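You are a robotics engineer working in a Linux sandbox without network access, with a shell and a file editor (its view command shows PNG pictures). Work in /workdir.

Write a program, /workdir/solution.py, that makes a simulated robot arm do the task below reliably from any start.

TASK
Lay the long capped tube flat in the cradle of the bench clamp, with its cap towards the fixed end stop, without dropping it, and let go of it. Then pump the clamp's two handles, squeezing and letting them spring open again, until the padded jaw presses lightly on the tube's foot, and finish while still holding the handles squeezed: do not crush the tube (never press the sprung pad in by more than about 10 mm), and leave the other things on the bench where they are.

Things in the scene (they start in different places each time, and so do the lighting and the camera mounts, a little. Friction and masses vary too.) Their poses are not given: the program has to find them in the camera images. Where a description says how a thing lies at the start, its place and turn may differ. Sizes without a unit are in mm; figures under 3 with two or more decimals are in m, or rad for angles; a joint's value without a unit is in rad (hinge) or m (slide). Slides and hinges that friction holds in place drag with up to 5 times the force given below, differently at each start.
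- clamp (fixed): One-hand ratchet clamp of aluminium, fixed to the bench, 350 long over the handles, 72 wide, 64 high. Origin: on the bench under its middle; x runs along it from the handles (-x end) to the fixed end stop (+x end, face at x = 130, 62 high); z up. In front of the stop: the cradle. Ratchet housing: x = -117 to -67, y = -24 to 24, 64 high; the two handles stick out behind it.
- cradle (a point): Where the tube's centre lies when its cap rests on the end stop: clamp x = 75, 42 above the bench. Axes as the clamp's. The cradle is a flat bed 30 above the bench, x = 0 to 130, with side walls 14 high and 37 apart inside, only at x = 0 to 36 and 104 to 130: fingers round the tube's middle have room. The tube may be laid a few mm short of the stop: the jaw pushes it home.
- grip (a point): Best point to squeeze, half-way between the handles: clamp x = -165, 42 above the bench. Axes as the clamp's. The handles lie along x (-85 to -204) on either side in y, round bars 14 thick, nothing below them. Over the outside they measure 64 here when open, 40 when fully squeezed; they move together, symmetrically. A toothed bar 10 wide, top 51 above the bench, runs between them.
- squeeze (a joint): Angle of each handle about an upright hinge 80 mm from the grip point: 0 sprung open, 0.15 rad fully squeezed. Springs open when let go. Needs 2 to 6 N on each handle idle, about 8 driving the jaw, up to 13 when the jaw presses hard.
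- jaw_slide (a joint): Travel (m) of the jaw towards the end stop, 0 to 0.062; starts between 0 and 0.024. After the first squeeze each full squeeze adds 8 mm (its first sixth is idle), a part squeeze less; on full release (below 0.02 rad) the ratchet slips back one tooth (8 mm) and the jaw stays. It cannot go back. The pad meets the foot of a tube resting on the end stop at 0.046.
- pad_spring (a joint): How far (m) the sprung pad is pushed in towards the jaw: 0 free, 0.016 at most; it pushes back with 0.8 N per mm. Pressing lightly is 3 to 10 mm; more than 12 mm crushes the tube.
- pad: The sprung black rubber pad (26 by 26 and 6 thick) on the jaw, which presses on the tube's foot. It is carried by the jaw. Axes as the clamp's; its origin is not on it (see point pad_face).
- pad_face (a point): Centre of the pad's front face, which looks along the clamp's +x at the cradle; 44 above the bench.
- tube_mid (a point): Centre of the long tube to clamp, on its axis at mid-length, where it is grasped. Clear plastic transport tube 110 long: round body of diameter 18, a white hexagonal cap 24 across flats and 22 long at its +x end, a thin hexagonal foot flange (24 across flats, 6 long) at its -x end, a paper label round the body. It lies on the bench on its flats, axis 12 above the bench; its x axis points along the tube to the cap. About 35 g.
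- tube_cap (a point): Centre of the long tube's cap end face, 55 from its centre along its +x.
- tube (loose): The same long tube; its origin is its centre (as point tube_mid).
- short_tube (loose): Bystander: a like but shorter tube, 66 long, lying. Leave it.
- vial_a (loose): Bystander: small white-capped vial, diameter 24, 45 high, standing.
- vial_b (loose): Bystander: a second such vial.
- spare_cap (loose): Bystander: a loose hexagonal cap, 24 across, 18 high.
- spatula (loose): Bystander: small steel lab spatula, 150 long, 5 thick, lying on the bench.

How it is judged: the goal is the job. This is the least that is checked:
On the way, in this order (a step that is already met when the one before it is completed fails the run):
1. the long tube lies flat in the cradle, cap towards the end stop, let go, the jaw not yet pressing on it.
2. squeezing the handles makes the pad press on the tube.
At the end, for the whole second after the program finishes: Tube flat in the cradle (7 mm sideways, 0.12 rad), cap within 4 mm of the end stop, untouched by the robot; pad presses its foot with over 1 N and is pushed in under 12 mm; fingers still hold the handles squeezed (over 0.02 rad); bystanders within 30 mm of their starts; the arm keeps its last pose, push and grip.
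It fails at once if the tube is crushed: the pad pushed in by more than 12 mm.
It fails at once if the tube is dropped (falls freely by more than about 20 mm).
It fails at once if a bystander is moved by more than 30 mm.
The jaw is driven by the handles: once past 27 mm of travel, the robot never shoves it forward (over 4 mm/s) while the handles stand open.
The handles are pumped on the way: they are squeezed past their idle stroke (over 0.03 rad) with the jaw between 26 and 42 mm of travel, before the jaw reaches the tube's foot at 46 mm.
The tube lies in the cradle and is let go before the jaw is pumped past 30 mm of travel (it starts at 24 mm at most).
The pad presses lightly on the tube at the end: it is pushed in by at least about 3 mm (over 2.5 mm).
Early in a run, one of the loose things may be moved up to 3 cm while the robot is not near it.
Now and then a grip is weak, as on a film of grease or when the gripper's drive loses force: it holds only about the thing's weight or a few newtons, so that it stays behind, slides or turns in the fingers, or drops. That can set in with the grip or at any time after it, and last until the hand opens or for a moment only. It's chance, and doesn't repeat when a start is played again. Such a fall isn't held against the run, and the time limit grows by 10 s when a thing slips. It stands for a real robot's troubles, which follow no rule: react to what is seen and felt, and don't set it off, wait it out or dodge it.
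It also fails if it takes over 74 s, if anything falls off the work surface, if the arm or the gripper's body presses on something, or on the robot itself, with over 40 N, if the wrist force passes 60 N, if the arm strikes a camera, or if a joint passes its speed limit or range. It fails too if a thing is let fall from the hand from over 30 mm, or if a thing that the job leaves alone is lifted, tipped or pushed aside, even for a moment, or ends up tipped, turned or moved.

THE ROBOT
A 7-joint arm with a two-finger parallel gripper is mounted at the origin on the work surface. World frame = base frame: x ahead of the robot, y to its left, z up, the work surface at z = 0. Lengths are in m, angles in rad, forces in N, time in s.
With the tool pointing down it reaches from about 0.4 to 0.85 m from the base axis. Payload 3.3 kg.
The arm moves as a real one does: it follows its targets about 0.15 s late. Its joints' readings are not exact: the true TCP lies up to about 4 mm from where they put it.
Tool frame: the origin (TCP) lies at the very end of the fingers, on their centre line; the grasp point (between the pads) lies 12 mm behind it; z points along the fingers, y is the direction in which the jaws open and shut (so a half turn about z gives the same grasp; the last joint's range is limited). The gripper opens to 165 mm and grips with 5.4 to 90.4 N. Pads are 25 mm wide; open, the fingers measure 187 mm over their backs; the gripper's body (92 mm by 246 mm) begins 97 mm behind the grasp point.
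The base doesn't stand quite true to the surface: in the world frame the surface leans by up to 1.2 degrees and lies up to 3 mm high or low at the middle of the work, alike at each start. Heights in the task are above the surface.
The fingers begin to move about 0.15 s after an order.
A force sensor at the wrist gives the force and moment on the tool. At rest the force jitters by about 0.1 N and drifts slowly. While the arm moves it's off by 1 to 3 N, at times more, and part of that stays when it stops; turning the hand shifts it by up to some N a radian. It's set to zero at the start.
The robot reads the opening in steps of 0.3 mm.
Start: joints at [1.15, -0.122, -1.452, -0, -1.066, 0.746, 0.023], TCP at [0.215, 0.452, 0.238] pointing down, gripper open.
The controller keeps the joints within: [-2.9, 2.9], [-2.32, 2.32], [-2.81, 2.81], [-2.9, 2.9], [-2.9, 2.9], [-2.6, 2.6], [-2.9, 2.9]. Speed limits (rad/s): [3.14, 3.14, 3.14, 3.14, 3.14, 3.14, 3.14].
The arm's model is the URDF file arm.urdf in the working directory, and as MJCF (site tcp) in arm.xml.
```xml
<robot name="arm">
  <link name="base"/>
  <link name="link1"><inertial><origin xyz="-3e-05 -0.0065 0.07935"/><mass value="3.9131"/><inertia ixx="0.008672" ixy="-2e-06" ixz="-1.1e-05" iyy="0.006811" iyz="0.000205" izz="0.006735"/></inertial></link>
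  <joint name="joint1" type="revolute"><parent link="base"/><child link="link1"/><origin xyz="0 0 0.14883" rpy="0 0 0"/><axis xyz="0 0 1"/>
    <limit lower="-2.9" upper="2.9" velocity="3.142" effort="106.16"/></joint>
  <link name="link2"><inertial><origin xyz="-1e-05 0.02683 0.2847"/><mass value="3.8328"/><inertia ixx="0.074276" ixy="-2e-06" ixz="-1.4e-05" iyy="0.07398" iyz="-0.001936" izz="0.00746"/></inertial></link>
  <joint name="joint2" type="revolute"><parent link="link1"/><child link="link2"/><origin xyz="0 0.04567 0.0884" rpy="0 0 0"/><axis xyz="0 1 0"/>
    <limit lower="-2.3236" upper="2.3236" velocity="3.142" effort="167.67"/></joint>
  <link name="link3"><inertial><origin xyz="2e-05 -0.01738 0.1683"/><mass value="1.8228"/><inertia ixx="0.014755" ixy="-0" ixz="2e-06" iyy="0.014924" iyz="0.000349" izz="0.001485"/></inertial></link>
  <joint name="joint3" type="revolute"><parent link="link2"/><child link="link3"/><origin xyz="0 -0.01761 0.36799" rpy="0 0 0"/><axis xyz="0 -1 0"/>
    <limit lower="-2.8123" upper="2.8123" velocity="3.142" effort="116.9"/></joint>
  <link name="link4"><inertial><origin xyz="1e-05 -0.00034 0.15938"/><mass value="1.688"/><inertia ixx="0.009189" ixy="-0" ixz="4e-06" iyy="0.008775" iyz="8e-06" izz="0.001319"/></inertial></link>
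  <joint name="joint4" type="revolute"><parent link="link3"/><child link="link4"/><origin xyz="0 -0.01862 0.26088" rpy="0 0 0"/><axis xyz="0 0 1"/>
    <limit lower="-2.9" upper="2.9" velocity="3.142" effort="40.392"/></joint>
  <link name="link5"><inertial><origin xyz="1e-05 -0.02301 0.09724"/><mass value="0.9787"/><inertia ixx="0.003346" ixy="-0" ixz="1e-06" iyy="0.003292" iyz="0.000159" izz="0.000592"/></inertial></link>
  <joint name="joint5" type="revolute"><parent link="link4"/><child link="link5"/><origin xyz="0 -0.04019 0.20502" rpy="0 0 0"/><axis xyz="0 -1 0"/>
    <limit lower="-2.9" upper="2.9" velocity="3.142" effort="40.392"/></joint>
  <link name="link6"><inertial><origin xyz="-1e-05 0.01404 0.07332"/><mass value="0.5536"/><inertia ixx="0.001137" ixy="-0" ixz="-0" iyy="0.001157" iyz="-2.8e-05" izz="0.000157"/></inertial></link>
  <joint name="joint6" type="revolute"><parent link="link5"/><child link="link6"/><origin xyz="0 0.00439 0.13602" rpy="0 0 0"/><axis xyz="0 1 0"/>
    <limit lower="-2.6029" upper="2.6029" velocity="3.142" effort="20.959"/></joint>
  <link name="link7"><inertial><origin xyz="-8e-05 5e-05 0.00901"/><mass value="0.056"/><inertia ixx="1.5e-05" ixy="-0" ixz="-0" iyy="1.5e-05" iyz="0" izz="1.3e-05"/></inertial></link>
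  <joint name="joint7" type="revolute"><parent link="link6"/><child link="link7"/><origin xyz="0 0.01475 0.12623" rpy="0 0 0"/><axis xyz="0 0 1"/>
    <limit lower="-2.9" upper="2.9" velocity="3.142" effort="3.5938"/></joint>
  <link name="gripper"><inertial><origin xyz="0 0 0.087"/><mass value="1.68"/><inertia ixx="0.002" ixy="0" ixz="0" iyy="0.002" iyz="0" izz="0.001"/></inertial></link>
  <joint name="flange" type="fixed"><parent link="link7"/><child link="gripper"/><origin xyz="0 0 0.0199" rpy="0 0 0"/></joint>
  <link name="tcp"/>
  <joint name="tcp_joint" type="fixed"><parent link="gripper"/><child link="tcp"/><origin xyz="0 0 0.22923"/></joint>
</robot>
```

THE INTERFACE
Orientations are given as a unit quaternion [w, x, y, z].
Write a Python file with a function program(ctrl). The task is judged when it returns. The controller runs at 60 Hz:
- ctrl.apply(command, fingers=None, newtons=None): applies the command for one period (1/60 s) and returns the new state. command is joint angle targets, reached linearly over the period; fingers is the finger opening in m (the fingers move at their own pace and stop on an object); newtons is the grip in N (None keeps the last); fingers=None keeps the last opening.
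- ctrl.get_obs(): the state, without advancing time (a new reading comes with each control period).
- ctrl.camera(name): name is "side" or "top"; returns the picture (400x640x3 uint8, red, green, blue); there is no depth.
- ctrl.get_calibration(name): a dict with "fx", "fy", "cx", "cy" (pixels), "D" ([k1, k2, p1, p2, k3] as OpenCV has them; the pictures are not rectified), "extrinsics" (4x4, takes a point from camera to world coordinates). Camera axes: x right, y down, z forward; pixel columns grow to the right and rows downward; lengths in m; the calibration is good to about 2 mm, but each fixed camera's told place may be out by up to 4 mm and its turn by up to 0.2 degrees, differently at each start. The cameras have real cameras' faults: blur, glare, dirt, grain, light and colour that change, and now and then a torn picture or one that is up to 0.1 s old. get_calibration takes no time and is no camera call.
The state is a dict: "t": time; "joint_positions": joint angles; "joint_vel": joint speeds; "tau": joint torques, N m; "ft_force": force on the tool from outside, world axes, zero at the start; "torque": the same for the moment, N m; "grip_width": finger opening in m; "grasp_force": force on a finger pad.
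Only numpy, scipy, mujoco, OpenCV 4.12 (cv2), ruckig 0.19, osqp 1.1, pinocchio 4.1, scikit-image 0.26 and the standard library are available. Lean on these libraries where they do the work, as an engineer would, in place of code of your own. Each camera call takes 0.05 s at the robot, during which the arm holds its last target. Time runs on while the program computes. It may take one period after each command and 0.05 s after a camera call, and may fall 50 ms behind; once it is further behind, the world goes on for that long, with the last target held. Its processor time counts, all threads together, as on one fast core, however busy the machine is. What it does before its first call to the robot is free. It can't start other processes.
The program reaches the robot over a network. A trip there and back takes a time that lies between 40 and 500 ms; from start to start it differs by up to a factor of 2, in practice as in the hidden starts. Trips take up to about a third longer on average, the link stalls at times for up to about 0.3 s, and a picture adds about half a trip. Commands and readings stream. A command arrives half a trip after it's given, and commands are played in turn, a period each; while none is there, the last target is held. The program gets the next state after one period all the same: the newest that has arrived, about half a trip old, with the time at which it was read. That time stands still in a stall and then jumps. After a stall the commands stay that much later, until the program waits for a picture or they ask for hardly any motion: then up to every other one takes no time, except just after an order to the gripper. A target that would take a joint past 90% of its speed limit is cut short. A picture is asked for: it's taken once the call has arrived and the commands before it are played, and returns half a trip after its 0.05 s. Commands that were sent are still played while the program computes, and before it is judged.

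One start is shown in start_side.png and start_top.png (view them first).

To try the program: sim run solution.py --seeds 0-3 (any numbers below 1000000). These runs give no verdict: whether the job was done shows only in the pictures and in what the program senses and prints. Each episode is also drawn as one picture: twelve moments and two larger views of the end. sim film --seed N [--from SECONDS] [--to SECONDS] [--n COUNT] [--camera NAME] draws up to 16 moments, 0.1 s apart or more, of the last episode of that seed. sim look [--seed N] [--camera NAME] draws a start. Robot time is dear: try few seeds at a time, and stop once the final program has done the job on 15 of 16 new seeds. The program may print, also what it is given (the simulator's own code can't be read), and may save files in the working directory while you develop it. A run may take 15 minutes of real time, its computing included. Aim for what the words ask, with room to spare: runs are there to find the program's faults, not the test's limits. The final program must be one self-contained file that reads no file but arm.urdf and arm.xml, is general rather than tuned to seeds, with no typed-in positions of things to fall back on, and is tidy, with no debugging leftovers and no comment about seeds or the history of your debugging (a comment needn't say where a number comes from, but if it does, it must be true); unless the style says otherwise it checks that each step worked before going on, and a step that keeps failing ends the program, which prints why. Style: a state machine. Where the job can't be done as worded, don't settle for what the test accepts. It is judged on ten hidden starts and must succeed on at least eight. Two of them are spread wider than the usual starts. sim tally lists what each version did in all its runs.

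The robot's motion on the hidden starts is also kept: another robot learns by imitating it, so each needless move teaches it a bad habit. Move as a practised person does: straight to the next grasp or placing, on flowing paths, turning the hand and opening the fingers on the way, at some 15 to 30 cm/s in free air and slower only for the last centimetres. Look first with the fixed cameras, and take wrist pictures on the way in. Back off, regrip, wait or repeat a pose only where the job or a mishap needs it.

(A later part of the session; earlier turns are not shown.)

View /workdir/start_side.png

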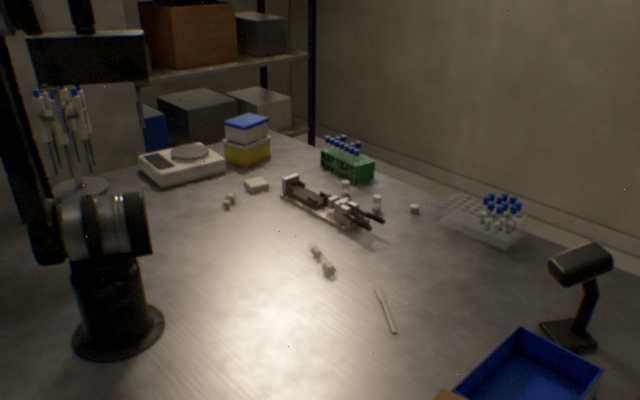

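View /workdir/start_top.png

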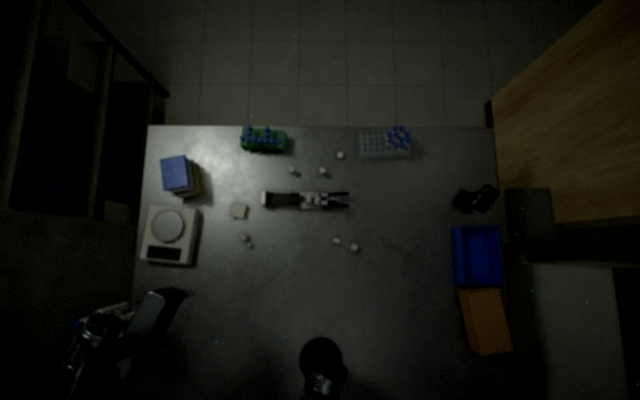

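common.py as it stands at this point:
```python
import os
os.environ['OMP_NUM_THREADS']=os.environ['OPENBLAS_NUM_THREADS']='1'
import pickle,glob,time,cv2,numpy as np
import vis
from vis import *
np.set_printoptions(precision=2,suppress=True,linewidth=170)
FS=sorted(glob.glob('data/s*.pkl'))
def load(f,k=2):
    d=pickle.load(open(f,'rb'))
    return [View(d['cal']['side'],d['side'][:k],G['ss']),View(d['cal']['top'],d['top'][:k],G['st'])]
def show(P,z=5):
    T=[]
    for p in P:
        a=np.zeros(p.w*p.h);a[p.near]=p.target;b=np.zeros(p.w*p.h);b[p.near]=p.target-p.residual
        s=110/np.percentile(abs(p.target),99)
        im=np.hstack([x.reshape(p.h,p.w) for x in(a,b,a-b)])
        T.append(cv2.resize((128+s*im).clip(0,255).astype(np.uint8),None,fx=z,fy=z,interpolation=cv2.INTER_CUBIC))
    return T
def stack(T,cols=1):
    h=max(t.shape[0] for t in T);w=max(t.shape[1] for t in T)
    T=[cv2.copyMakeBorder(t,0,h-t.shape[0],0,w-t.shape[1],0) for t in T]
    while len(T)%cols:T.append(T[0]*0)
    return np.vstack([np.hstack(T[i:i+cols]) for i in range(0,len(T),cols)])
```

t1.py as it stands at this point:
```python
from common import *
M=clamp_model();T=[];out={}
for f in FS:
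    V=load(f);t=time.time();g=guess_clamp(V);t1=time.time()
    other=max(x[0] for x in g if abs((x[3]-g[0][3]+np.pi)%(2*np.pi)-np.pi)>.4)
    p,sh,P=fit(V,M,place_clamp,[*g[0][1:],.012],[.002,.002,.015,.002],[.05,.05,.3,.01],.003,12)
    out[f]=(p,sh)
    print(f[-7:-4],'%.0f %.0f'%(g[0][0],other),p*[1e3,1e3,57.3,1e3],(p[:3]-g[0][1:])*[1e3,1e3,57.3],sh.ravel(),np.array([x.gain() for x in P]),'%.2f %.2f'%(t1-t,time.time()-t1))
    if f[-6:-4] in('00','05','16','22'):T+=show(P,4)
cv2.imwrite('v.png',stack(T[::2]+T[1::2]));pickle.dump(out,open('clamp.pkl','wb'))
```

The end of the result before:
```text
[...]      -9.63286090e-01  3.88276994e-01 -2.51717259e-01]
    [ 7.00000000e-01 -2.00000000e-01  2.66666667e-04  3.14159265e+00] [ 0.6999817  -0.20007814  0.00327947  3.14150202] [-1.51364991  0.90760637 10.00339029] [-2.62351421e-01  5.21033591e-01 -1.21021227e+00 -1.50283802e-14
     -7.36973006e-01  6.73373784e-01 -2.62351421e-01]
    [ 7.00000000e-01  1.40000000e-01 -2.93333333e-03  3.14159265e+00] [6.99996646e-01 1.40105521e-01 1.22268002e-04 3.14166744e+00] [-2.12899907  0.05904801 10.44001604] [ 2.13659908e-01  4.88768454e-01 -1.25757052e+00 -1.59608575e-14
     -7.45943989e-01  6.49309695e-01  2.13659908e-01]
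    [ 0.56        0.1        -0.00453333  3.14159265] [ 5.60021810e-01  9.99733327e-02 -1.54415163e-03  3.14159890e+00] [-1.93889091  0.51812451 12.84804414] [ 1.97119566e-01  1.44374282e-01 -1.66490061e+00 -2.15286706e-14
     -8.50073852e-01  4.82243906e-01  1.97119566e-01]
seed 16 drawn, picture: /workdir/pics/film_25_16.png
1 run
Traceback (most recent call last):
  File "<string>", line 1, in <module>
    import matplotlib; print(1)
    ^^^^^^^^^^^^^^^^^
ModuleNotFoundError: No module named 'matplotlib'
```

```bash
cd /workdir; python - <<'E'
from common import *
L,pics,cal=pickle.load(open('e1.pkl','rb'))
for k in (0,2):
  i=[j for j,l in enumerate(L) if l['tag']=='probe%d'%k]
  for l in L[i[-1]-66:i[-1]:3]: print('%.3f'%l['t'],l['cmd'][:3]*1e3,l['m'][:3]*1e3,l['ft_force'],l['torque'])
print()
for l in L[:200:6]: print('%.3f'%l['t'],l['cmd'][:3]*1e3,l['m'][:3]*1e3,l['ft_force'],'%.1f %.2f'%(l['grip_width']*1e3,l['grasp_force']))
T=[]
import mujoco
for k,(s,a,b) in enumerate(pics[:4]):
    v=View(cal['side'],[a],1);m=[l for l in L if l['tag']=='probe%d'%k][-1]['m'];uv=v.project(m[:3]);u=uv.astype(int)
    im=cv2.resize(a[u[1]-60:u[1]+20,u[0]-40:u[0]+40],None,fx=6,fy=6,interpolation=cv2.INTER_CUBIC)
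    cv2.circle(im,tuple(((uv-u+[40.5,60.5])*6).astype(int).tolist()),2,(255,0,0),-1);T.append(im)
cv2.imwrite('v.png',np.vstack([np.hstack(T),np.hstack([pics[0][2],pics[2][2],pics[4][2]])])[...,::-1])
E
```

View /workdir/v.png

View /workdir/pics/film_25_16.png

```text
4.733 [420.   100.    -0.67] [419.99 100.02   1.5 ] [-3.87  1.56  0.11] [0.08 0.17 0.11]
4.775 [420.   100.    -1.07] [419.99 100.04   1.16] [-3.91  1.91  0.21] [0.08 0.18 0.12]
4.825 [420.   100.    -1.47] [420.   100.03   0.75] [-3.15  2.02  0.3 ] [0.08 0.18 0.11]
4.875 [420.   100.    -1.87] [419.99  99.99   0.37] [-3.53  1.67 -0.31] [0.08 0.18 0.11]
4.917 [420.   100.    -2.27] [419.98 100.02   0.04] [-3.89  1.81 -0.36] [0.08 0.19 0.12]
4.975 [420.   100.    -2.67] [420.   100.02  -0.38] [-3.62  1.53 -0.05] [0.08 0.17 0.11]
5.025 [420.   100.    -3.07] [420.01 100.02  -0.78] [-3.64  1.68 -0.16] [0.08 0.18 0.12]
5.075 [420.   100.    -3.47] [420.02 100.01  -1.16] [-3.65  2.02 -0.17] [0.08 0.17 0.11]
5.125 [420.   100.    -3.87] [420.02 100.03  -1.57] [-3.58  1.96  0.35] [0.09 0.17 0.11]
5.167 [420.   100.    -4.27] [420.02 100.03  -1.89] [-3.52  1.92  0.6 ] [0.09 0.17 0.11]
5.208 [420.   100.    -4.67] [419.99 100.02  -2.24] [-3.88  1.84  0.33] [0.1  0.17 0.12]
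5.275 [420.   100.    -5.07] [420.   100.02  -2.77] [-3.6   2.05 -0.02] [0.1  0.16 0.11]
5.325 [420.   100.    -5.47] [419.99 100.    -3.18] [-4.1   2.2   0.15] [0.1  0.16 0.11]
5.375 [420.   100.    -5.87] [420.   100.03  -3.38] [-3.88  1.92  3.4 ] [0.04 0.18 0.1 ]
5.408 [420.   100.    -6.27] [419.99 100.02  -3.4 ] [-3.76  1.97  4.44] [0.04 0.17 0.11]
5.475 [420.   100.    -6.27] [419.97 100.    -3.45] [-3.77  2.1   7.19] [0.01 0.16 0.11]
5.525 [420.   100.    -6.27] [420.   100.02  -3.47] [-4.27  2.14  9.44] [-0.03  0.28  0.1 ]
5.575 [420.   100.    -6.27] [420.   100.01  -3.51] [-4.8   2.17 11.83] [-0.09  0.4   0.08]
5.625 [420.   100.    -6.27] [420.   100.01  -3.53] [-5.37  2.04 13.76] [-0.14  0.52  0.07]
5.675 [420.   100.    -6.27] [419.98 100.01  -3.55] [-5.59  2.13 14.62] [-0.16  0.59  0.07]
5.725 [420.   100.    -6.27] [419.97  99.99  -3.55] [-5.76  2.06 14.93] [-0.16  0.61  0.06]
5.783 [420.   100.    -6.27] [419.99 100.01  -3.55] [-5.87  2.09 14.97] [-0.17  0.64  0.06]
17.783 [ 700.   -200.      5.87] [ 699.96 -200.04    7.98] [-3.47  2.2   0.17] [0.1  0.16 0.12]
17.825 [ 700.   -200.      5.47] [ 699.97 -200.04    7.67] [-3.55  2.2   0.2 ] [0.09 0.17 0.11]
17.883 [ 700.   -200.      5.07] [ 700.   -200.06    7.24] [-3.44  1.83  0.04] [0.08 0.17 0.11]
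17.925 [ 700.   -200.      4.67] [ 700.01 -200.03    6.88] [-3.29  1.36  0.4 ] [0.09 0.17 0.11]
17.975 [ 700.   -200.      4.27] [ 699.98 -200.07    6.5 ] [-3.73  1.77  0.04] [0.08 0.18 0.11]
18.008 [ 700.   -200.      3.87] [ 699.98 -200.05    6.23] [-3.81  1.61 -0.02] [0.09 0.17 0.12]
18.075 [ 700.   -200.      3.47] [ 699.99 -200.06    5.73] [-3.92  1.8   0.36] [0.1  0.17 0.12]
18.117 [ 700.   -200.      3.07] [ 699.99 -200.07    5.42] [-3.68  1.97  0.22] [0.1  0.17 0.12]
18.175 [ 700.   -200.      2.67] [ 699.99 -200.05    4.96] [-3.45  1.78  0.45] [0.1  0.16 0.12]
18.225 [ 700.   -200.      2.27] [ 700.   -200.05    4.57] [-3.57  1.66 -0.35] [0.09 0.18 0.12]
18.275 [ 700.   -200.      1.87] [ 700.   -200.05    4.14] [-3.22  1.62 -0.05] [0.09 0.17 0.11]
18.308 [ 700.   -200.      1.47] [ 699.98 -200.04    3.88] [-3.48  1.86  0.14] [0.09 0.17 0.11]
18.375 [ 700.   -200.      1.07] [ 699.99 -200.05    3.42] [-3.65  2.11  2.81] [0.06 0.22 0.11]
18.425 [ 700.   -200.      0.67] [ 699.99 -200.07    3.42] [-3.94  2.08  2.95] [0.07 0.21 0.11]
18.483 [ 700.   -200.      0.27] [ 699.97 -200.06    3.39] [-4.02  2.25  4.25] [0.06 0.21 0.11]
18.517 [ 700.   -200.      0.27] [ 699.97 -200.07    3.38] [-3.93  2.36  5.06] [0.05 0.2  0.11]
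18.575 [ 700.   -200.      0.27] [ 699.97 -200.08    3.34] [-3.87  2.21  6.6 ] [0.03 0.21 0.11]
18.625 [ 700.   -200.      0.27] [ 699.98 -200.06    3.33] [-4.55  2.53  8.21] [0.06 0.35 0.1 ]
18.667 [ 700.   -200.      0.27] [ 700.01 -200.07    3.32] [-4.79  2.72  9.07] [0.06 0.41 0.09]
18.733 [ 700.   -200.      0.27] [ 699.98 -200.04    3.3 ] [-5.3   2.66  9.91] [0.08 0.48 0.08]
18.775 [ 700.   -200.      0.27] [ 699.96 -200.07    3.27] [-5.38  2.7  10.04] [0.07 0.5  0.09]
18.825 [ 700.   -200.      0.27] [ 699.98 -200.08    3.28] [-5.34  2.7  10.27] [0.09 0.52 0.09]

0.000 [213.57 450.98 237.22] [213.57 450.98 237.22] [0. 0. 0.] 165.2 0.00
0.067 [214.08 450.12 236.88] [213.56 450.95 237.22] [ 0.06 -0.06 -0.01] 165.2 0.00
0.167 [216.55 445.91 235.24] [213.33 450.98 237.25] [ 0.09 -0.3  -0.46] 165.2 0.00
0.267 [222.06 436.56 231.58] [213.42 451.54 237.75] [ 0.52 -0.1   0.74] 159.3 0.00
0.367 [231.11 421.17 225.56] [214.3  451.45 236.91] [-0.25  1.47  0.19] 136.4 0.00
0.458 [243.79 399.61 217.14] [215.89 446.38 234.69] [-1.51  2.41 -1.03] 112.5 0.00
0.567 [259.77 372.44 206.51] [223.38 433.75 229.96] [ 0.95  1.97 -0.36] 84.0 0.00
0.658 [278.44 340.69 194.1 ] [233.04 418.03 224.01] [-0.99  0.91 -1.14] 59.8 0.00
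0.758 [298.97 305.79 180.45] [246.58 395.83 215.5 ] [-1.22 -0.48  0.87] 36.0 0.00
0.833 [320.37 269.4  166.23] [258.79 375.7  207.74] [-1.8   3.04 -1.73] 31.3 0.00
0.967 [341.59 233.31 152.12] [284.08 333.89 191.55] [-0.35  0.53 -1.86] 30.1 0.00
1.058 [361.61 199.28 138.82] [300.41 303.63 181.46] [-1.92 -4.19  1.69] 30.1 0.00
1.158 [379.47 168.92 126.94] [314.92 279.82 170.66] [-3.31  2.23 -0.06] 30.1 0.00
1.258 [394.4  143.52 117.02] [334.89 247.13 157.7 ] [-3.83  0.23  1.82] 30.1 0.00
1.358 [405.89 123.99 109.38] [354.2  212.36 144.35] [-2.69 -0.21 -2.13] 30.1 0.00
1.458 [413.73 110.66 104.17] [373.26 180.39 132.92] [-2.08  2.44  0.33] 30.1 0.00
1.567 [418.14 103.16 101.24] [389.88 151.22 121.85] [-2.85  1.32 -0.01] 30.1 0.00
1.658 [419.81 100.32 100.13] [401.01 131.46 114.24] [-2.97  0.38 -0.49] 30.1 0.00
1.758 [420. 100. 100.] [409.89 115.56 108.08] [-4.49  0.61  0.49] 30.1 0.00
1.858 [420.   100.    98.84] [415.56 105.66 104.17] [-2.8   1.48 -0.43] 30.1 0.00
1.967 [420.   100.    93.71] [418.72 100.85 101.83] [-3.27  1.93 -0.21] 30.1 0.00
2.058 [420.   100.    83.65] [419.69  99.82 100.79] [-3.15  2.14  0.37] 30.1 0.00
2.158 [420.  100.   69.5] [420.15  99.97  98.57] [-3.82  2.1   0.57] 30.1 0.00
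2.258 [420.   100.    53.25] [420.34 100.14  92.87] [-2.78  2.72  1.13] 30.1 0.00
2.350 [420.   100.    37.44] [420.31 100.17  83.79] [-3.17  3.06  1.68] 30.1 0.00
2.467 [420.   100.    24.47] [420.13 100.2   67.74] [-4.86  1.72  1.31] 30.1 0.00
2.558 [420.   100.    16.04] [419.9  100.14  53.33] [-4.11  3.51  0.43] 30.1 0.00
2.658 [420.   100.    12.45] [419.67 100.11  38.18] [-4.02  2.43 -0.7 ] 30.1 0.00
2.750 [420. 100.  12.] [419.52  99.99  26.62] [-4.29  2.26 -0.98] 30.1 0.00
2.867 [420. 100.  12.] [419.52  99.91  17.04] [-3.63  2.74 -1.86] 30.1 0.00
2.942 [420. 100.  12.] [419.67  99.96  14.07] [-3.02  2.19  0.01] 30.1 0.00
3.058 [420. 100.  12.] [420.1  100.07  12.62] [-3.66  2.2   0.02] 30.1 0.00
3.158 [420.   100.    11.87] [420.25 100.1   12.38] [-3.25  2.03  0.04] 30.1 0.00
3.258 [420.   100.    11.07] [420.25 100.1   12.3 ] [-3.53  1.97  0.09] 30.1 0.00
```

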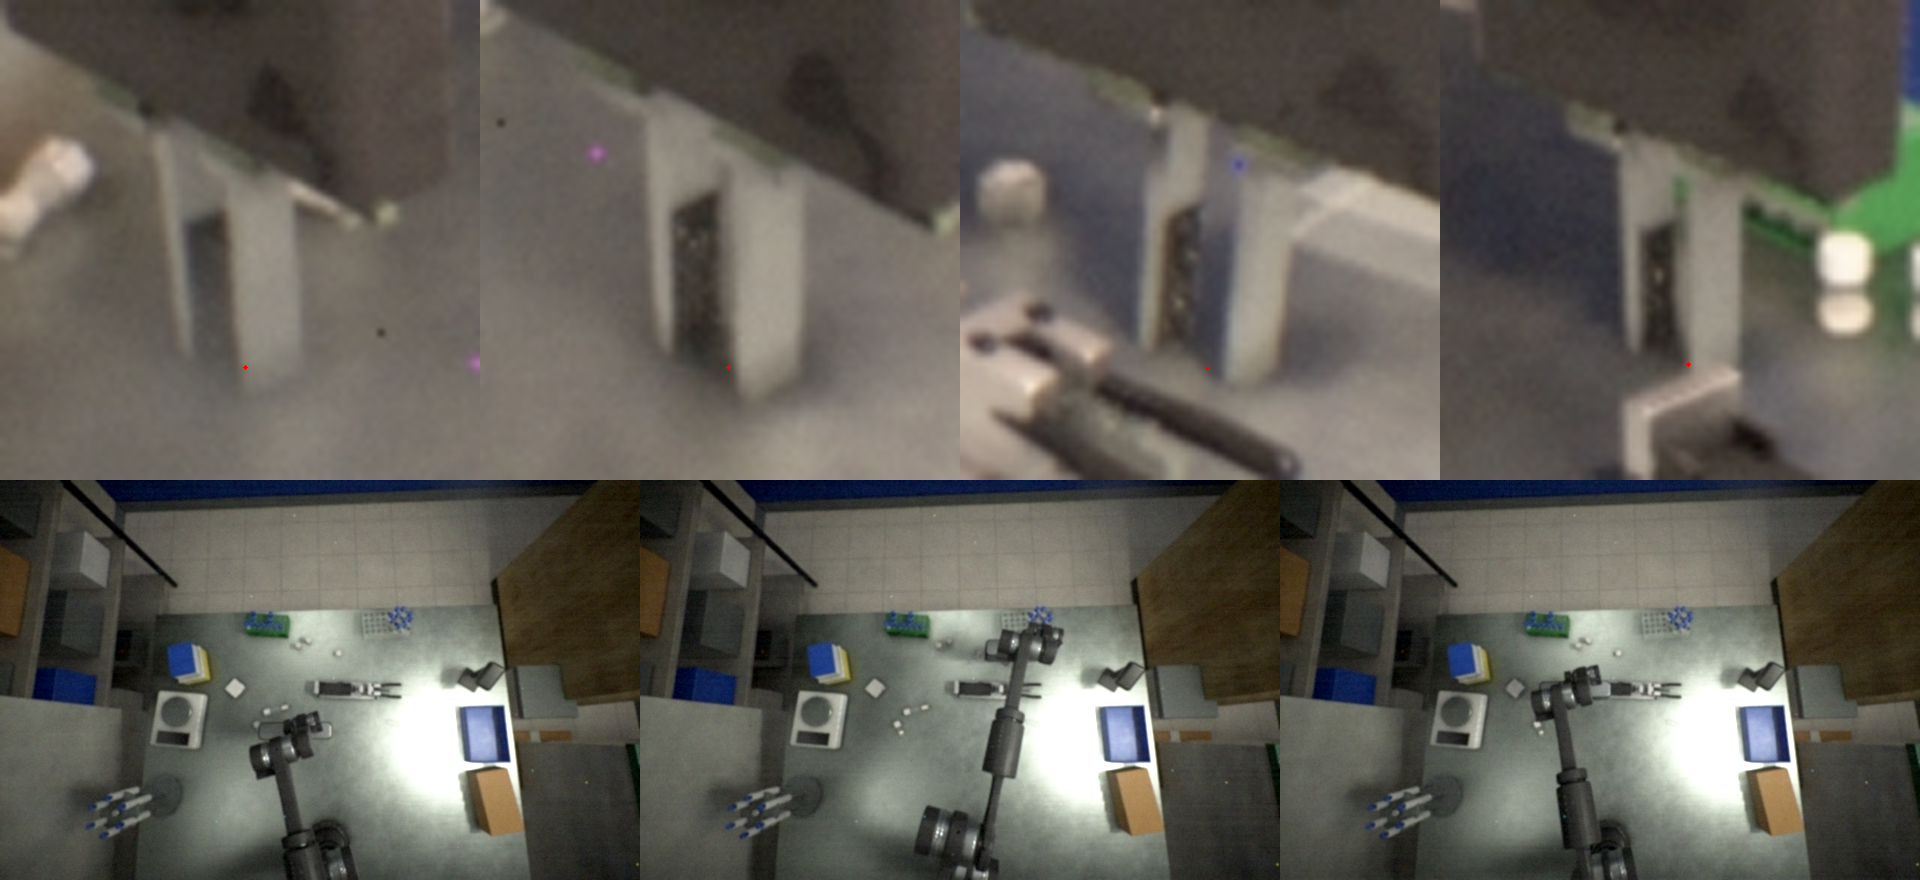

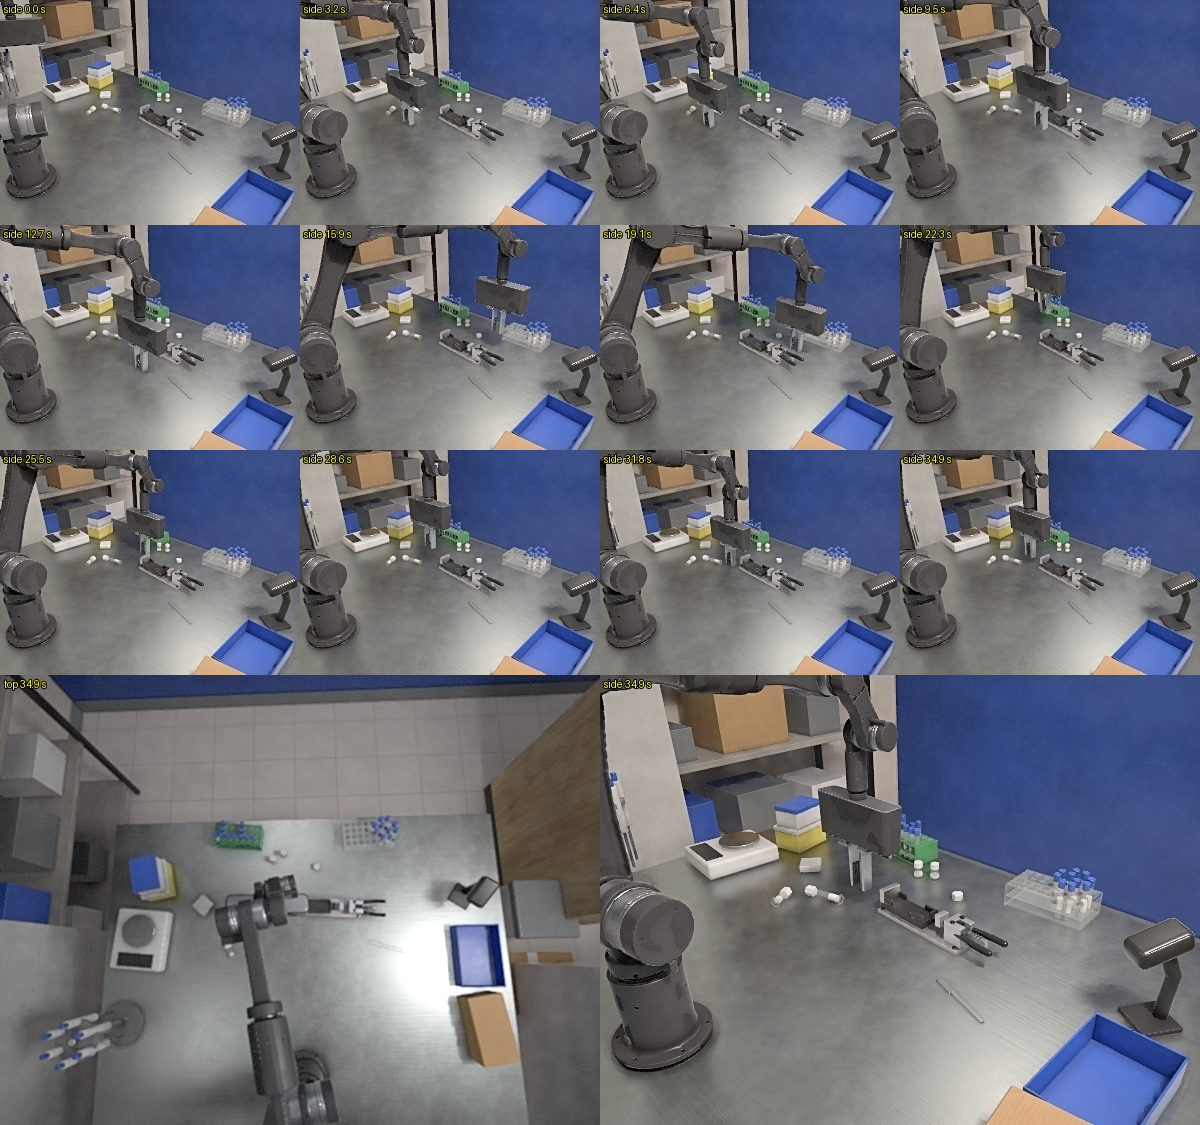

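```bash
cd /workdir; sed -i 's/^BENCH = .*/BENCH = np.array([0.0002, 0.0143, -0.0093])/' vis.py
cat > t1.py <<'E'
from common import *
M=clamp_model();T=[];out={};S=[]
for f in FS:
    V=load(f);t=time.time();g=guess_clamp(V);t1=time.time()
    other=max(x[0] for x in g if abs((x[3]-g[0][3]+np.pi)%(2*np.pi)-np.pi)>.4)
    p,sh,P=fit(V,M,place_clamp,[*g[0][1:],.012],[.002,.002,.015,.002],[.05,.05,.3,.02],.003,12)
    out[f]=(p,sh);S.append(sh.ravel())
    print(f[-7:-4],'%.0f %.0f'%(g[0][0],other),p*[1e3,1e3,57.3,1e3],(p[:3]-g[0][1:])*[1e3,1e3,57.3],sh.ravel(),np.array([x.gain() for x in P]),'%.2f %.2f'%(t1-t,time.time()-t1))
print(np.mean(S,0),np.std(S,0));pickle.dump(out,open('clamp.pkl','wb'))
E
python t1.py
cat > e2.py <<'E'
import pickle
def program(ctrl):
    CM,TM=clamp_model(),tube_model()
    a=Arm(ctrl);pics=[];cal={n:ctrl.get_calibration(n) for n in('side','top')}
    def look(tag,k=1):
        P={n:[ctrl.camera(n) for _ in range(k)] for n in cal};pics.append((tag,a.pose.copy(),P));return [View(cal[n],P[n],1.15) for n in cal]
    V=look('start',2);g=guess_clamp(V)
    c,sh,P=fit(V,CM,place_clamp,[*g[0][1:],.012],[.002,.002,.015,.002],[.05,.05,.3,.02],.003,12)
    for v,s in zip(V,sh):v.shift=s
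    loc=(GRID-c[:2])@rot_z(c[2])[:2,:2]/MM;r=np.linalg.norm(GRID,axis=-1)
    allowed=(r>.33)&(r<.87)&(abs(GRID[...,1])<.4)&~((loc[...,0]>-215)&(loc[...,0]<160)&(abs(loc[...,1])<48));R=[]
    for x,y,b,s in guess_tubes(V,allowed,6):
        for a2 in(b,b+np.pi):
            p,s2,P=fit(V,TM,place_tube,[x-.006*np.cos(a2),y-.006*np.sin(a2),a2],[.0015,.0015,.04],[.02,.02,.3],.001,6)
            R.append((tube_score(P,place_tube(p)),p))
    t=max(R,key=lambda r:r[0])[1];print(c,t,ctrl.get_obs()['t'])
    wrap=lambda x:(x+np.pi)%(2*np.pi)-np.pi
    d=wrap(c[2]-t[2]);end=min([c[2]+k*np.pi for k in(0,1)],key=lambda e:abs(e-d-np.pi));y0=end-d
    Rc,oc,_=place_clamp(c);Rt,ot,_=place_tube(t)
    C=lambda x,y,z:np.r_[oc+Rc@np.array([x,y,z])*MM,end];T=lambda z:np.r_[ot+Rt[:,2]*(z-12)*MM,y0]
    a.tag='go';a.move(T(90),2,fingers=.042,newtons=15);look('hover');a.move(T(3.5),.9);a.hold(.2)
    a.tag='grasp';a.hold(.8,fingers=0)
    a.tag='carry';a.move(T(80),.7);a.move(C(67,0,80),1.8);look('over');a.move(C(67,0,50),.6);a.hold(.3)
    a.tag='lower';f0=a.state['ft_force'].copy();z=50
    while z>27 and np.linalg.norm(a.state['ft_force']-f0)<3: z-=12*DT;a.step(C(67,0,z))
    m=(a.measured()[:3]-oc)@Rc/MM;print('bed',m,(a.state['ft_force']-f0)@Rc);z=m[2]+1.5
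    a.move(C(67,0,z),.2);a.hold(.4);f0=a.state['ft_force'].copy();x=67;a.tag='slide'
    while x<90 and np.linalg.norm(a.state['ft_force']-f0)<3: x+=12*DT;a.step(C(x,0,z))
    m=(a.measured()[:3]-oc)@Rc/MM;print('stop',m,(a.state['ft_force']-f0)@Rc);x=m[0]-1.5
    a.move(C(x,0,z),.2);a.tag='release';a.hold(.5,fingers=.04);a.move(C(x,0,85),.6)
    a.tag='tohandles';a.move(C(-165,0,85),1.3,fingers=.08);look('check',2);a.move(C(-165,0,31),.8);a.hold(.4)
    n=int(np.ceil((49-c[3]/MM)/8))
    for k in range(n):
        a.tag='sq%d'%k
        for w in np.arange(.07,.034,-.025*DT):a.step(fingers=w,newtons=20)
        a.hold(.4);look('sq%d'%k)
        if k<n-1:a.tag='op%d'%k;a.hold(.6,fingers=.07)
    pickle.dump((a.log,pics,cal,c,sh,t),open('/workdir/e2.pkl','wb'))
E
cat vis.py armlib.py e2.py > x.py; sim run x.py --seeds 16
```

```text
s00 458 237 [639.76 -56.67  79.07  20.95] [-0.24 -4.67 -0.93] [ 0.12 -0.58 -0.67 -0.33] [0.51 0.8 ] 0.32 0.30
s01 477 274 [658.92 130.06 100.38   7.08] [2.92 2.06 0.38] [2.32 0.14 0.23 0.81] [0.41 0.74] 0.29 0.28
s02 475 258 [700.2   18.69  80.27  15.53] [-3.8  -1.31  0.27] [-0.91 -0.72  0.08 -0.39] [0.4  0.73] 0.28 0.28
s03 399 257 [633.27  33.86  92.12   2.15] [1.27 5.86 0.11] [1.54 2.17 2.01 0.44] [0.54 0.64] 0.27 0.25
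s04 505 278 [604.6  -66.64  80.19  14.3 ] [4.6  1.36 0.18] [-0.9   1.79  0.29  1.51] [0.47 0.83] 0.28 0.21
s05 458 294 [585.84 117.78  84.21  10.61] [-2.16  5.78  0.2 ] [ 0.32  0.5   1.39 -0.1 ] [0.45 0.72] 0.27 0.26
s06 488 269 [696.79  93.05  87.01   4.  ] [ 0.79  1.05 -1.  ] [ 0.64 -0.94  1.67  1.24] [0.54 0.7 ] 0.27 0.26
s07 441 252 [616.81 136.77  84.1    7.32] [-3.19 -3.23  0.09] [-0.59 -0.09  0.17 -0.81] [0.58 0.7 ] 0.28 0.26
s08 516 286 [671.45  13.86  96.27  21.26] [3.45 1.86 0.27] [-0.26  1.66  0.36  1.37] [0.42 0.82] 0.28 0.26
s09 477 251 [580.   -87.63  95.75  18.88] [-0.    0.37 -0.26] [-1.4  -0.41  0.17 -0.64] [0.4  0.73] 0.26 0.32
s10 468 256 [ 601.83 -106.08   81.25   11.5 ] [ 5.83 -2.08 -2.75] [-3.54  0.46 -0.59  0.77] [0.38 0.81] 0.28 0.33
s11 519 288 [612.15 -36.49  79.23   3.57] [-3.85 -0.49 -0.78] [ 1.16 -0.68 -0.11 -0.24] [0.44 0.68] 0.29 0.29
s12 514 272 [654.81  71.94  82.82   9.94] [ 6.81  3.94 -1.18] [-0.83  0.79  1.77  0.71] [0.54 0.84] 0.27 0.28
s13 486 272 [629.87 -40.23  84.38  20.13] [ 1.87 -0.23  0.38] [ 0.65 -0.16  0.74  0.01] [0.34 0.82] 0.26 0.28
s14 451 292 [664.29  44.56  98.67  14.79] [ 0.29  0.56 -1.33] [ 1.3   1.15  0.18 -0.11] [0.39 0.74] 0.27 0.29
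s15 466 276 [642.62   7.69  79.19  13.23] [ 6.62  3.69 -0.81] [0.24 1.24 0.48 1.04] [0.46 0.71] 0.30 0.19
s16 467 245 [ 586.55 -105.63   86.47   14.66] [ 2.55  2.37 -1.53] [-0.38 -0.36  0.05  0.55] [0.6 0.9] 0.28 0.29
s17 459 262 [641.03  31.9   86.2    4.54] [ 1.03 -0.1  -1.81] [ 0.51  0.52 -0.27  0.3 ] [0.4  0.74] 0.29 0.28
s18 495 262 [660.59  72.76  80.41  22.15] [-3.41  0.76  0.41] [ 0.55 -1.87  0.87 -0.19] [0.63 0.7 ] 0.29 0.27
s19 504 300 [628.74  59.72  79.91   6.5 ] [ 0.74 -0.28 -0.09] [-0.28  0.58  0.46  0.82] [0.63 0.84] 0.28 0.28
s20 461 247 [656.   -93.13  90.14   9.58] [ 4.   -1.13 -1.87] [-1.6   1.52  0.16  1.28] [0.46 0.77] 0.28 0.31
s21 384 250 [643.71  -2.67  80.8   22.86] [-8.29 -6.67  0.79] [-0.13  1.14 -0.79 -1.41] [0.33 0.63] 0.28 0.29
s22 388 295 [689.22  90.22  93.82  11.95] [ 1.22 -1.78 -2.19] [ 0.61  0.32  0.8  -0.17] [0.64 0.57] 0.28 0.28
s23 426 240 [664.54 -61.98  81.04  15.  ] [-3.46  6.02  1.03] [ 1.16  2.44  1.65 -0.42] [0.54 0.6 ] 0.29 0.16
[0.01 0.44 0.46 0.25] [1.19 1.05 0.76 0.75]
seed 16: ran (33.24 s, 0.88 s of it while the program computed)
  peaks (forces smoothed over 0.04 s; joint_speed as a share of its limit): {'wrist_N': 14.0, 'joint_speed': 0.52}
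  printed:
    [ 0.58652985 -0.10582024  1.50972052  0.01472981] [0.52023454 0.21237814 1.80485551] 1.75
    bed [ 6.70050307e+01 -1.24983571e-02  3.38995641e+01] [-0.17982436 -0.29225419  6.47873946]
    stop [ 6.70650314e+01 -1.50276836e-02  3.38418057e+01] [-2.66597175  0.03692203 -1.73567896]
seed 16 drawn, picture: /workdir/pics/film_26_16.png
1 run
```

```bash
cd /workdir; cat > plot.py <<'E'
import numpy as np,cv2
COL=[(255,0,0),(0,150,0),(0,0,255),(200,0,200),(0,160,200),(150,150,0),(0,0,0),(120,120,120),(80,0,160),(0,220,0)]
def plot(curves,title='',W=950,H=480,xl=None,yl=None):
    im=np.full((H,W,3),255,np.uint8)
    X=np.concatenate([c[0] for c in curves]);Y=np.concatenate([c[1] for c in curves])
    x0,x1=xl or(X.min(),X.max());y0,y1=yl or(Y.min(),Y.max()+1e-6)
    f=lambda x,y:np.c_[45+(np.array(x)-x0)/(x1-x0)*(W-55),H-20-(np.array(y)-y0)/(y1-y0)*(H-40)].astype(np.int32)
    def ticks(a,b):
        s=10**np.floor(np.log10((b-a)/3));s*=2 if (b-a)/s>15 else 1;return np.arange(np.ceil(a/s)*s,b,s)
    for x in ticks(x0,x1):p=f([x,x],[y0,y1]);cv2.polylines(im,[p],0,(220,)*3);cv2.putText(im,'%g'%round(x,3),(p[0,0]-8,H-5),0,.4,0)
    for y in ticks(y0,y1):p=f([x0,x1],[y,y]);cv2.polylines(im,[p],0,(220,)*3);cv2.putText(im,'%g'%round(y,3),(2,p[0,1]+4),0,.4,0)
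    for k,c in enumerate(curves):cv2.polylines(im,[f(*c)],0,COL[k%10],1,cv2.LINE_AA)
    cv2.putText(im,title,(50,14),0,.5,0);return im
E
cat > a2.py <<'E'
from common import *
from plot import plot
L,pics,cal,c,sh,t=pickle.load(open('e2.pkl','rb'));Rc,oc,_=place_clamp(c)
g=lambda k,f:np.array([l[k] for l in L if f(l['tag'])])
tags=sorted({l['tag'] for l in L if l['tag'][:2]=='sq'})
I=[plot([(g('grip_width',lambda x:x==k)*1e3,g('grasp_force',lambda x:x==k)) for k in tags],'force vs width',xl=(36,72))]
f=lambda x:x[:2] in('sq','op');T=g('t',f);F=g('ft_force',f)@Rc;F-=F[0]
I+=[plot([(g('grip_width',lambda x:x==k)*1e3,(g('ft_force',lambda x:x==k)@Rc)[:,1]) for k in tags],'Fy vs width',xl=(36,72))]
I+=[plot([(T,F[:,0]),(T,F[:,1]),(T,F[:,2]),(T,g('grasp_force',f))],'F')]
I+=[plot([(T,g('grip_width',f)*1e3),(T,g('fing',f)*1e3)],'w')]
f=lambda x:x in('lower','slide','release');T=g('t',f);F=g('ft_force',f)@Rc;F-=F[0]
I+=[plot([(T,F[:,0]),(T,F[:,1]),(T,F[:,2]),(T,((g('m',f)[:,:3]-oc)@Rc)[:,2]*1e3-35)],'place')]
f=lambda x:x in('grasp','carry');T=g('t',f);F=g('ft_force',f)@Rc;F-=F[0]
I+=[plot([(T,F[:,0]),(T,F[:,1]),(T,F[:,2]),(T,g('grasp_force',f)),(T,g('grip_width',f)*1e3)],'grasp')]
cv2.imwrite('v.png',stack(I,2))
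T=[]
for tag,pose,P in pics:
    T.append(cv2.resize(P['side'][0][150:280,220:450],None,fx=2.7,fy=2.7,interpolation=cv2.INTER_CUBIC)[...,::-1])
T.append(cv2.resize(pics[3][2]['top'][0][140:270,220:450],None,fx=2.7,fy=2.7,interpolation=cv2.INTER_CUBIC)[...,::-1])
cv2.imwrite('v2.png',stack(T,3))
E
python a2.py
```

View /workdir/v.png

View /workdir/v2.png

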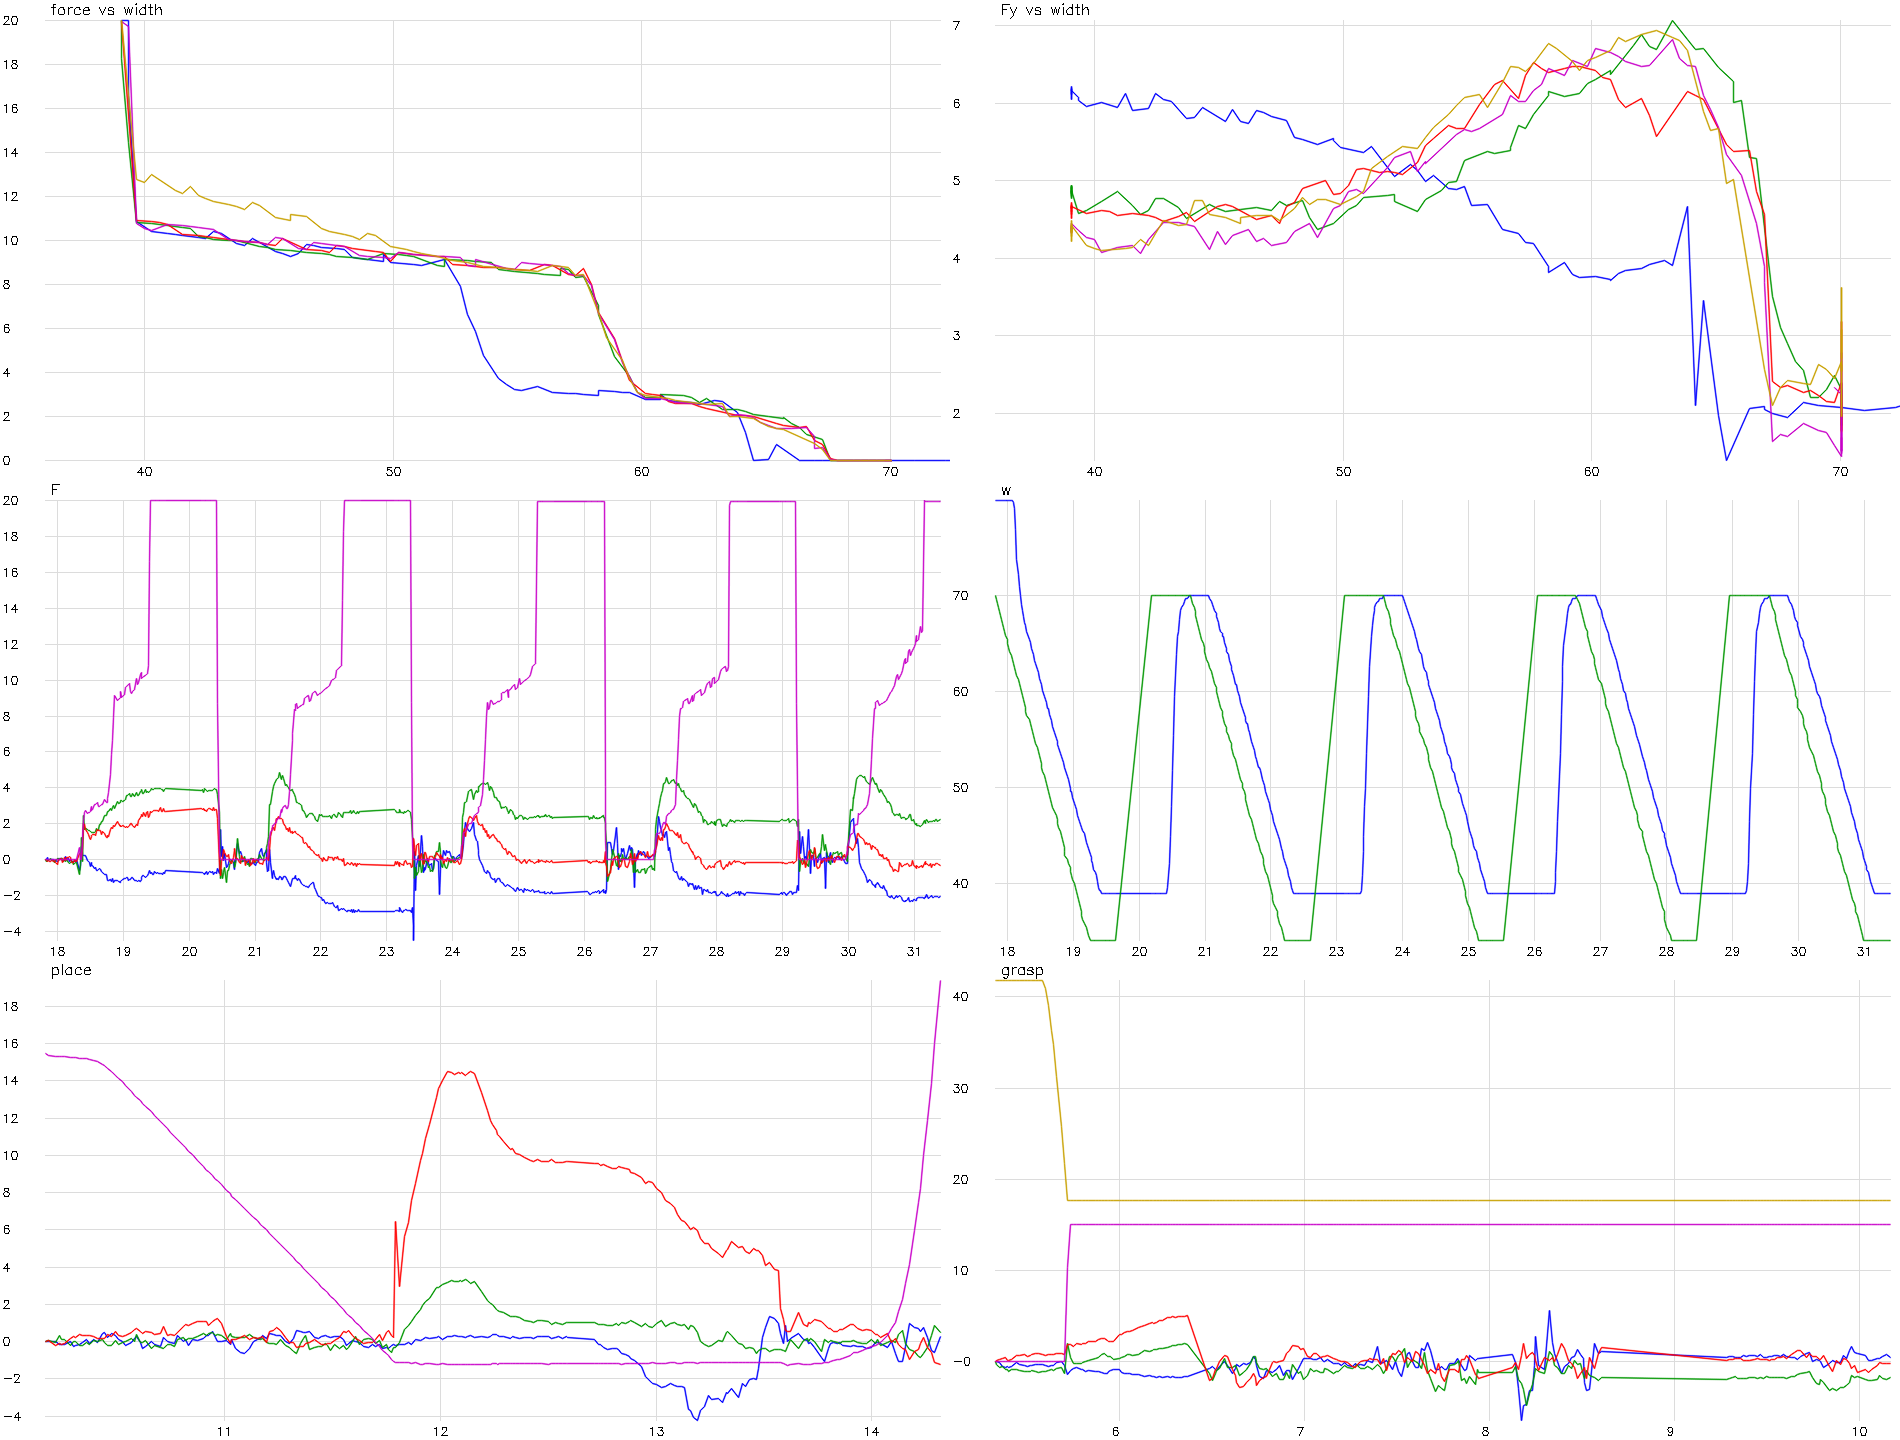

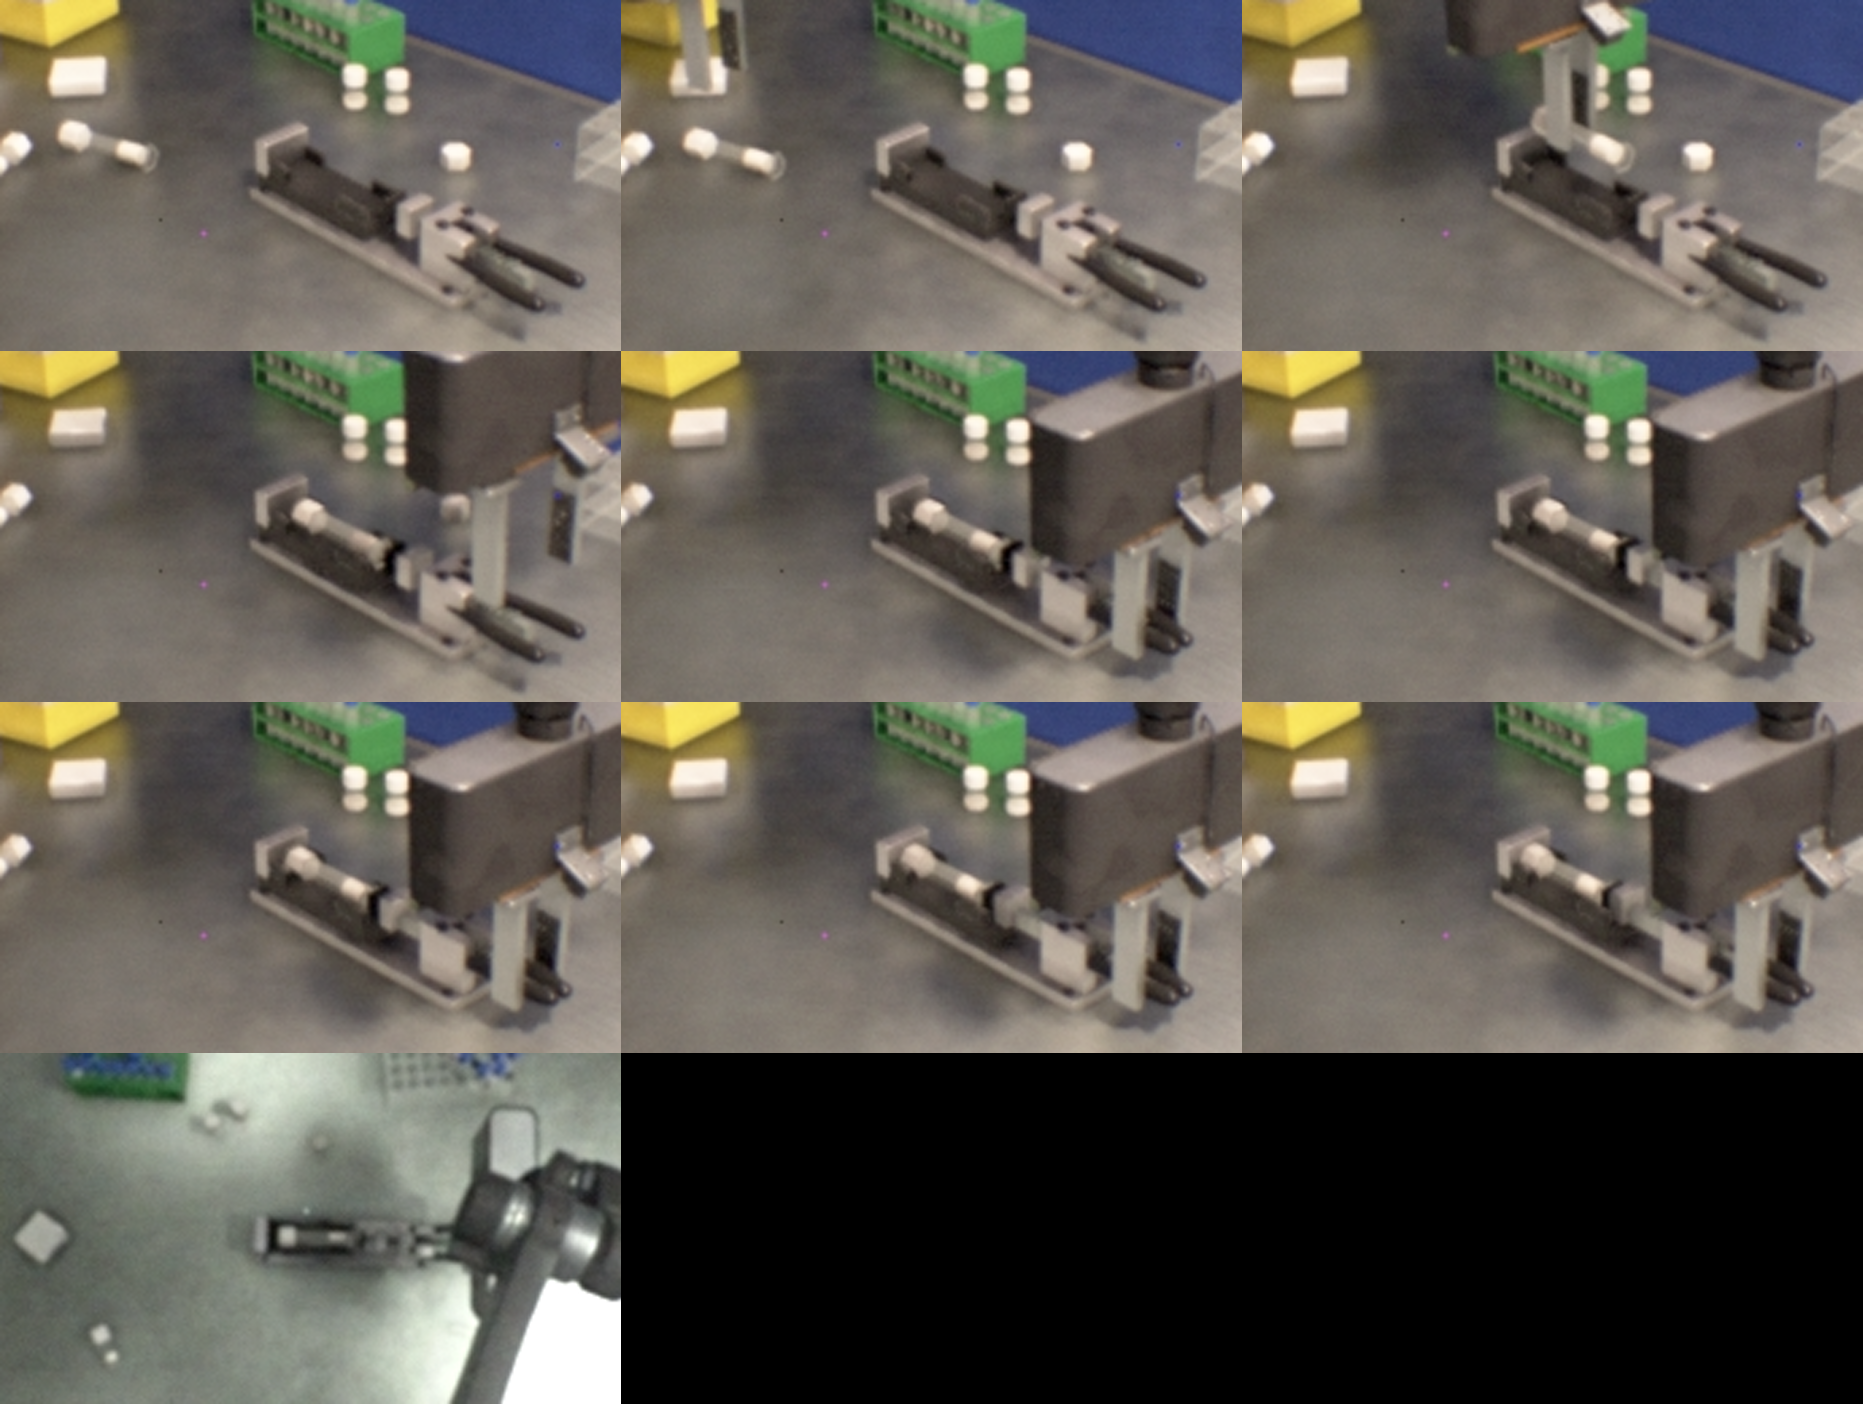

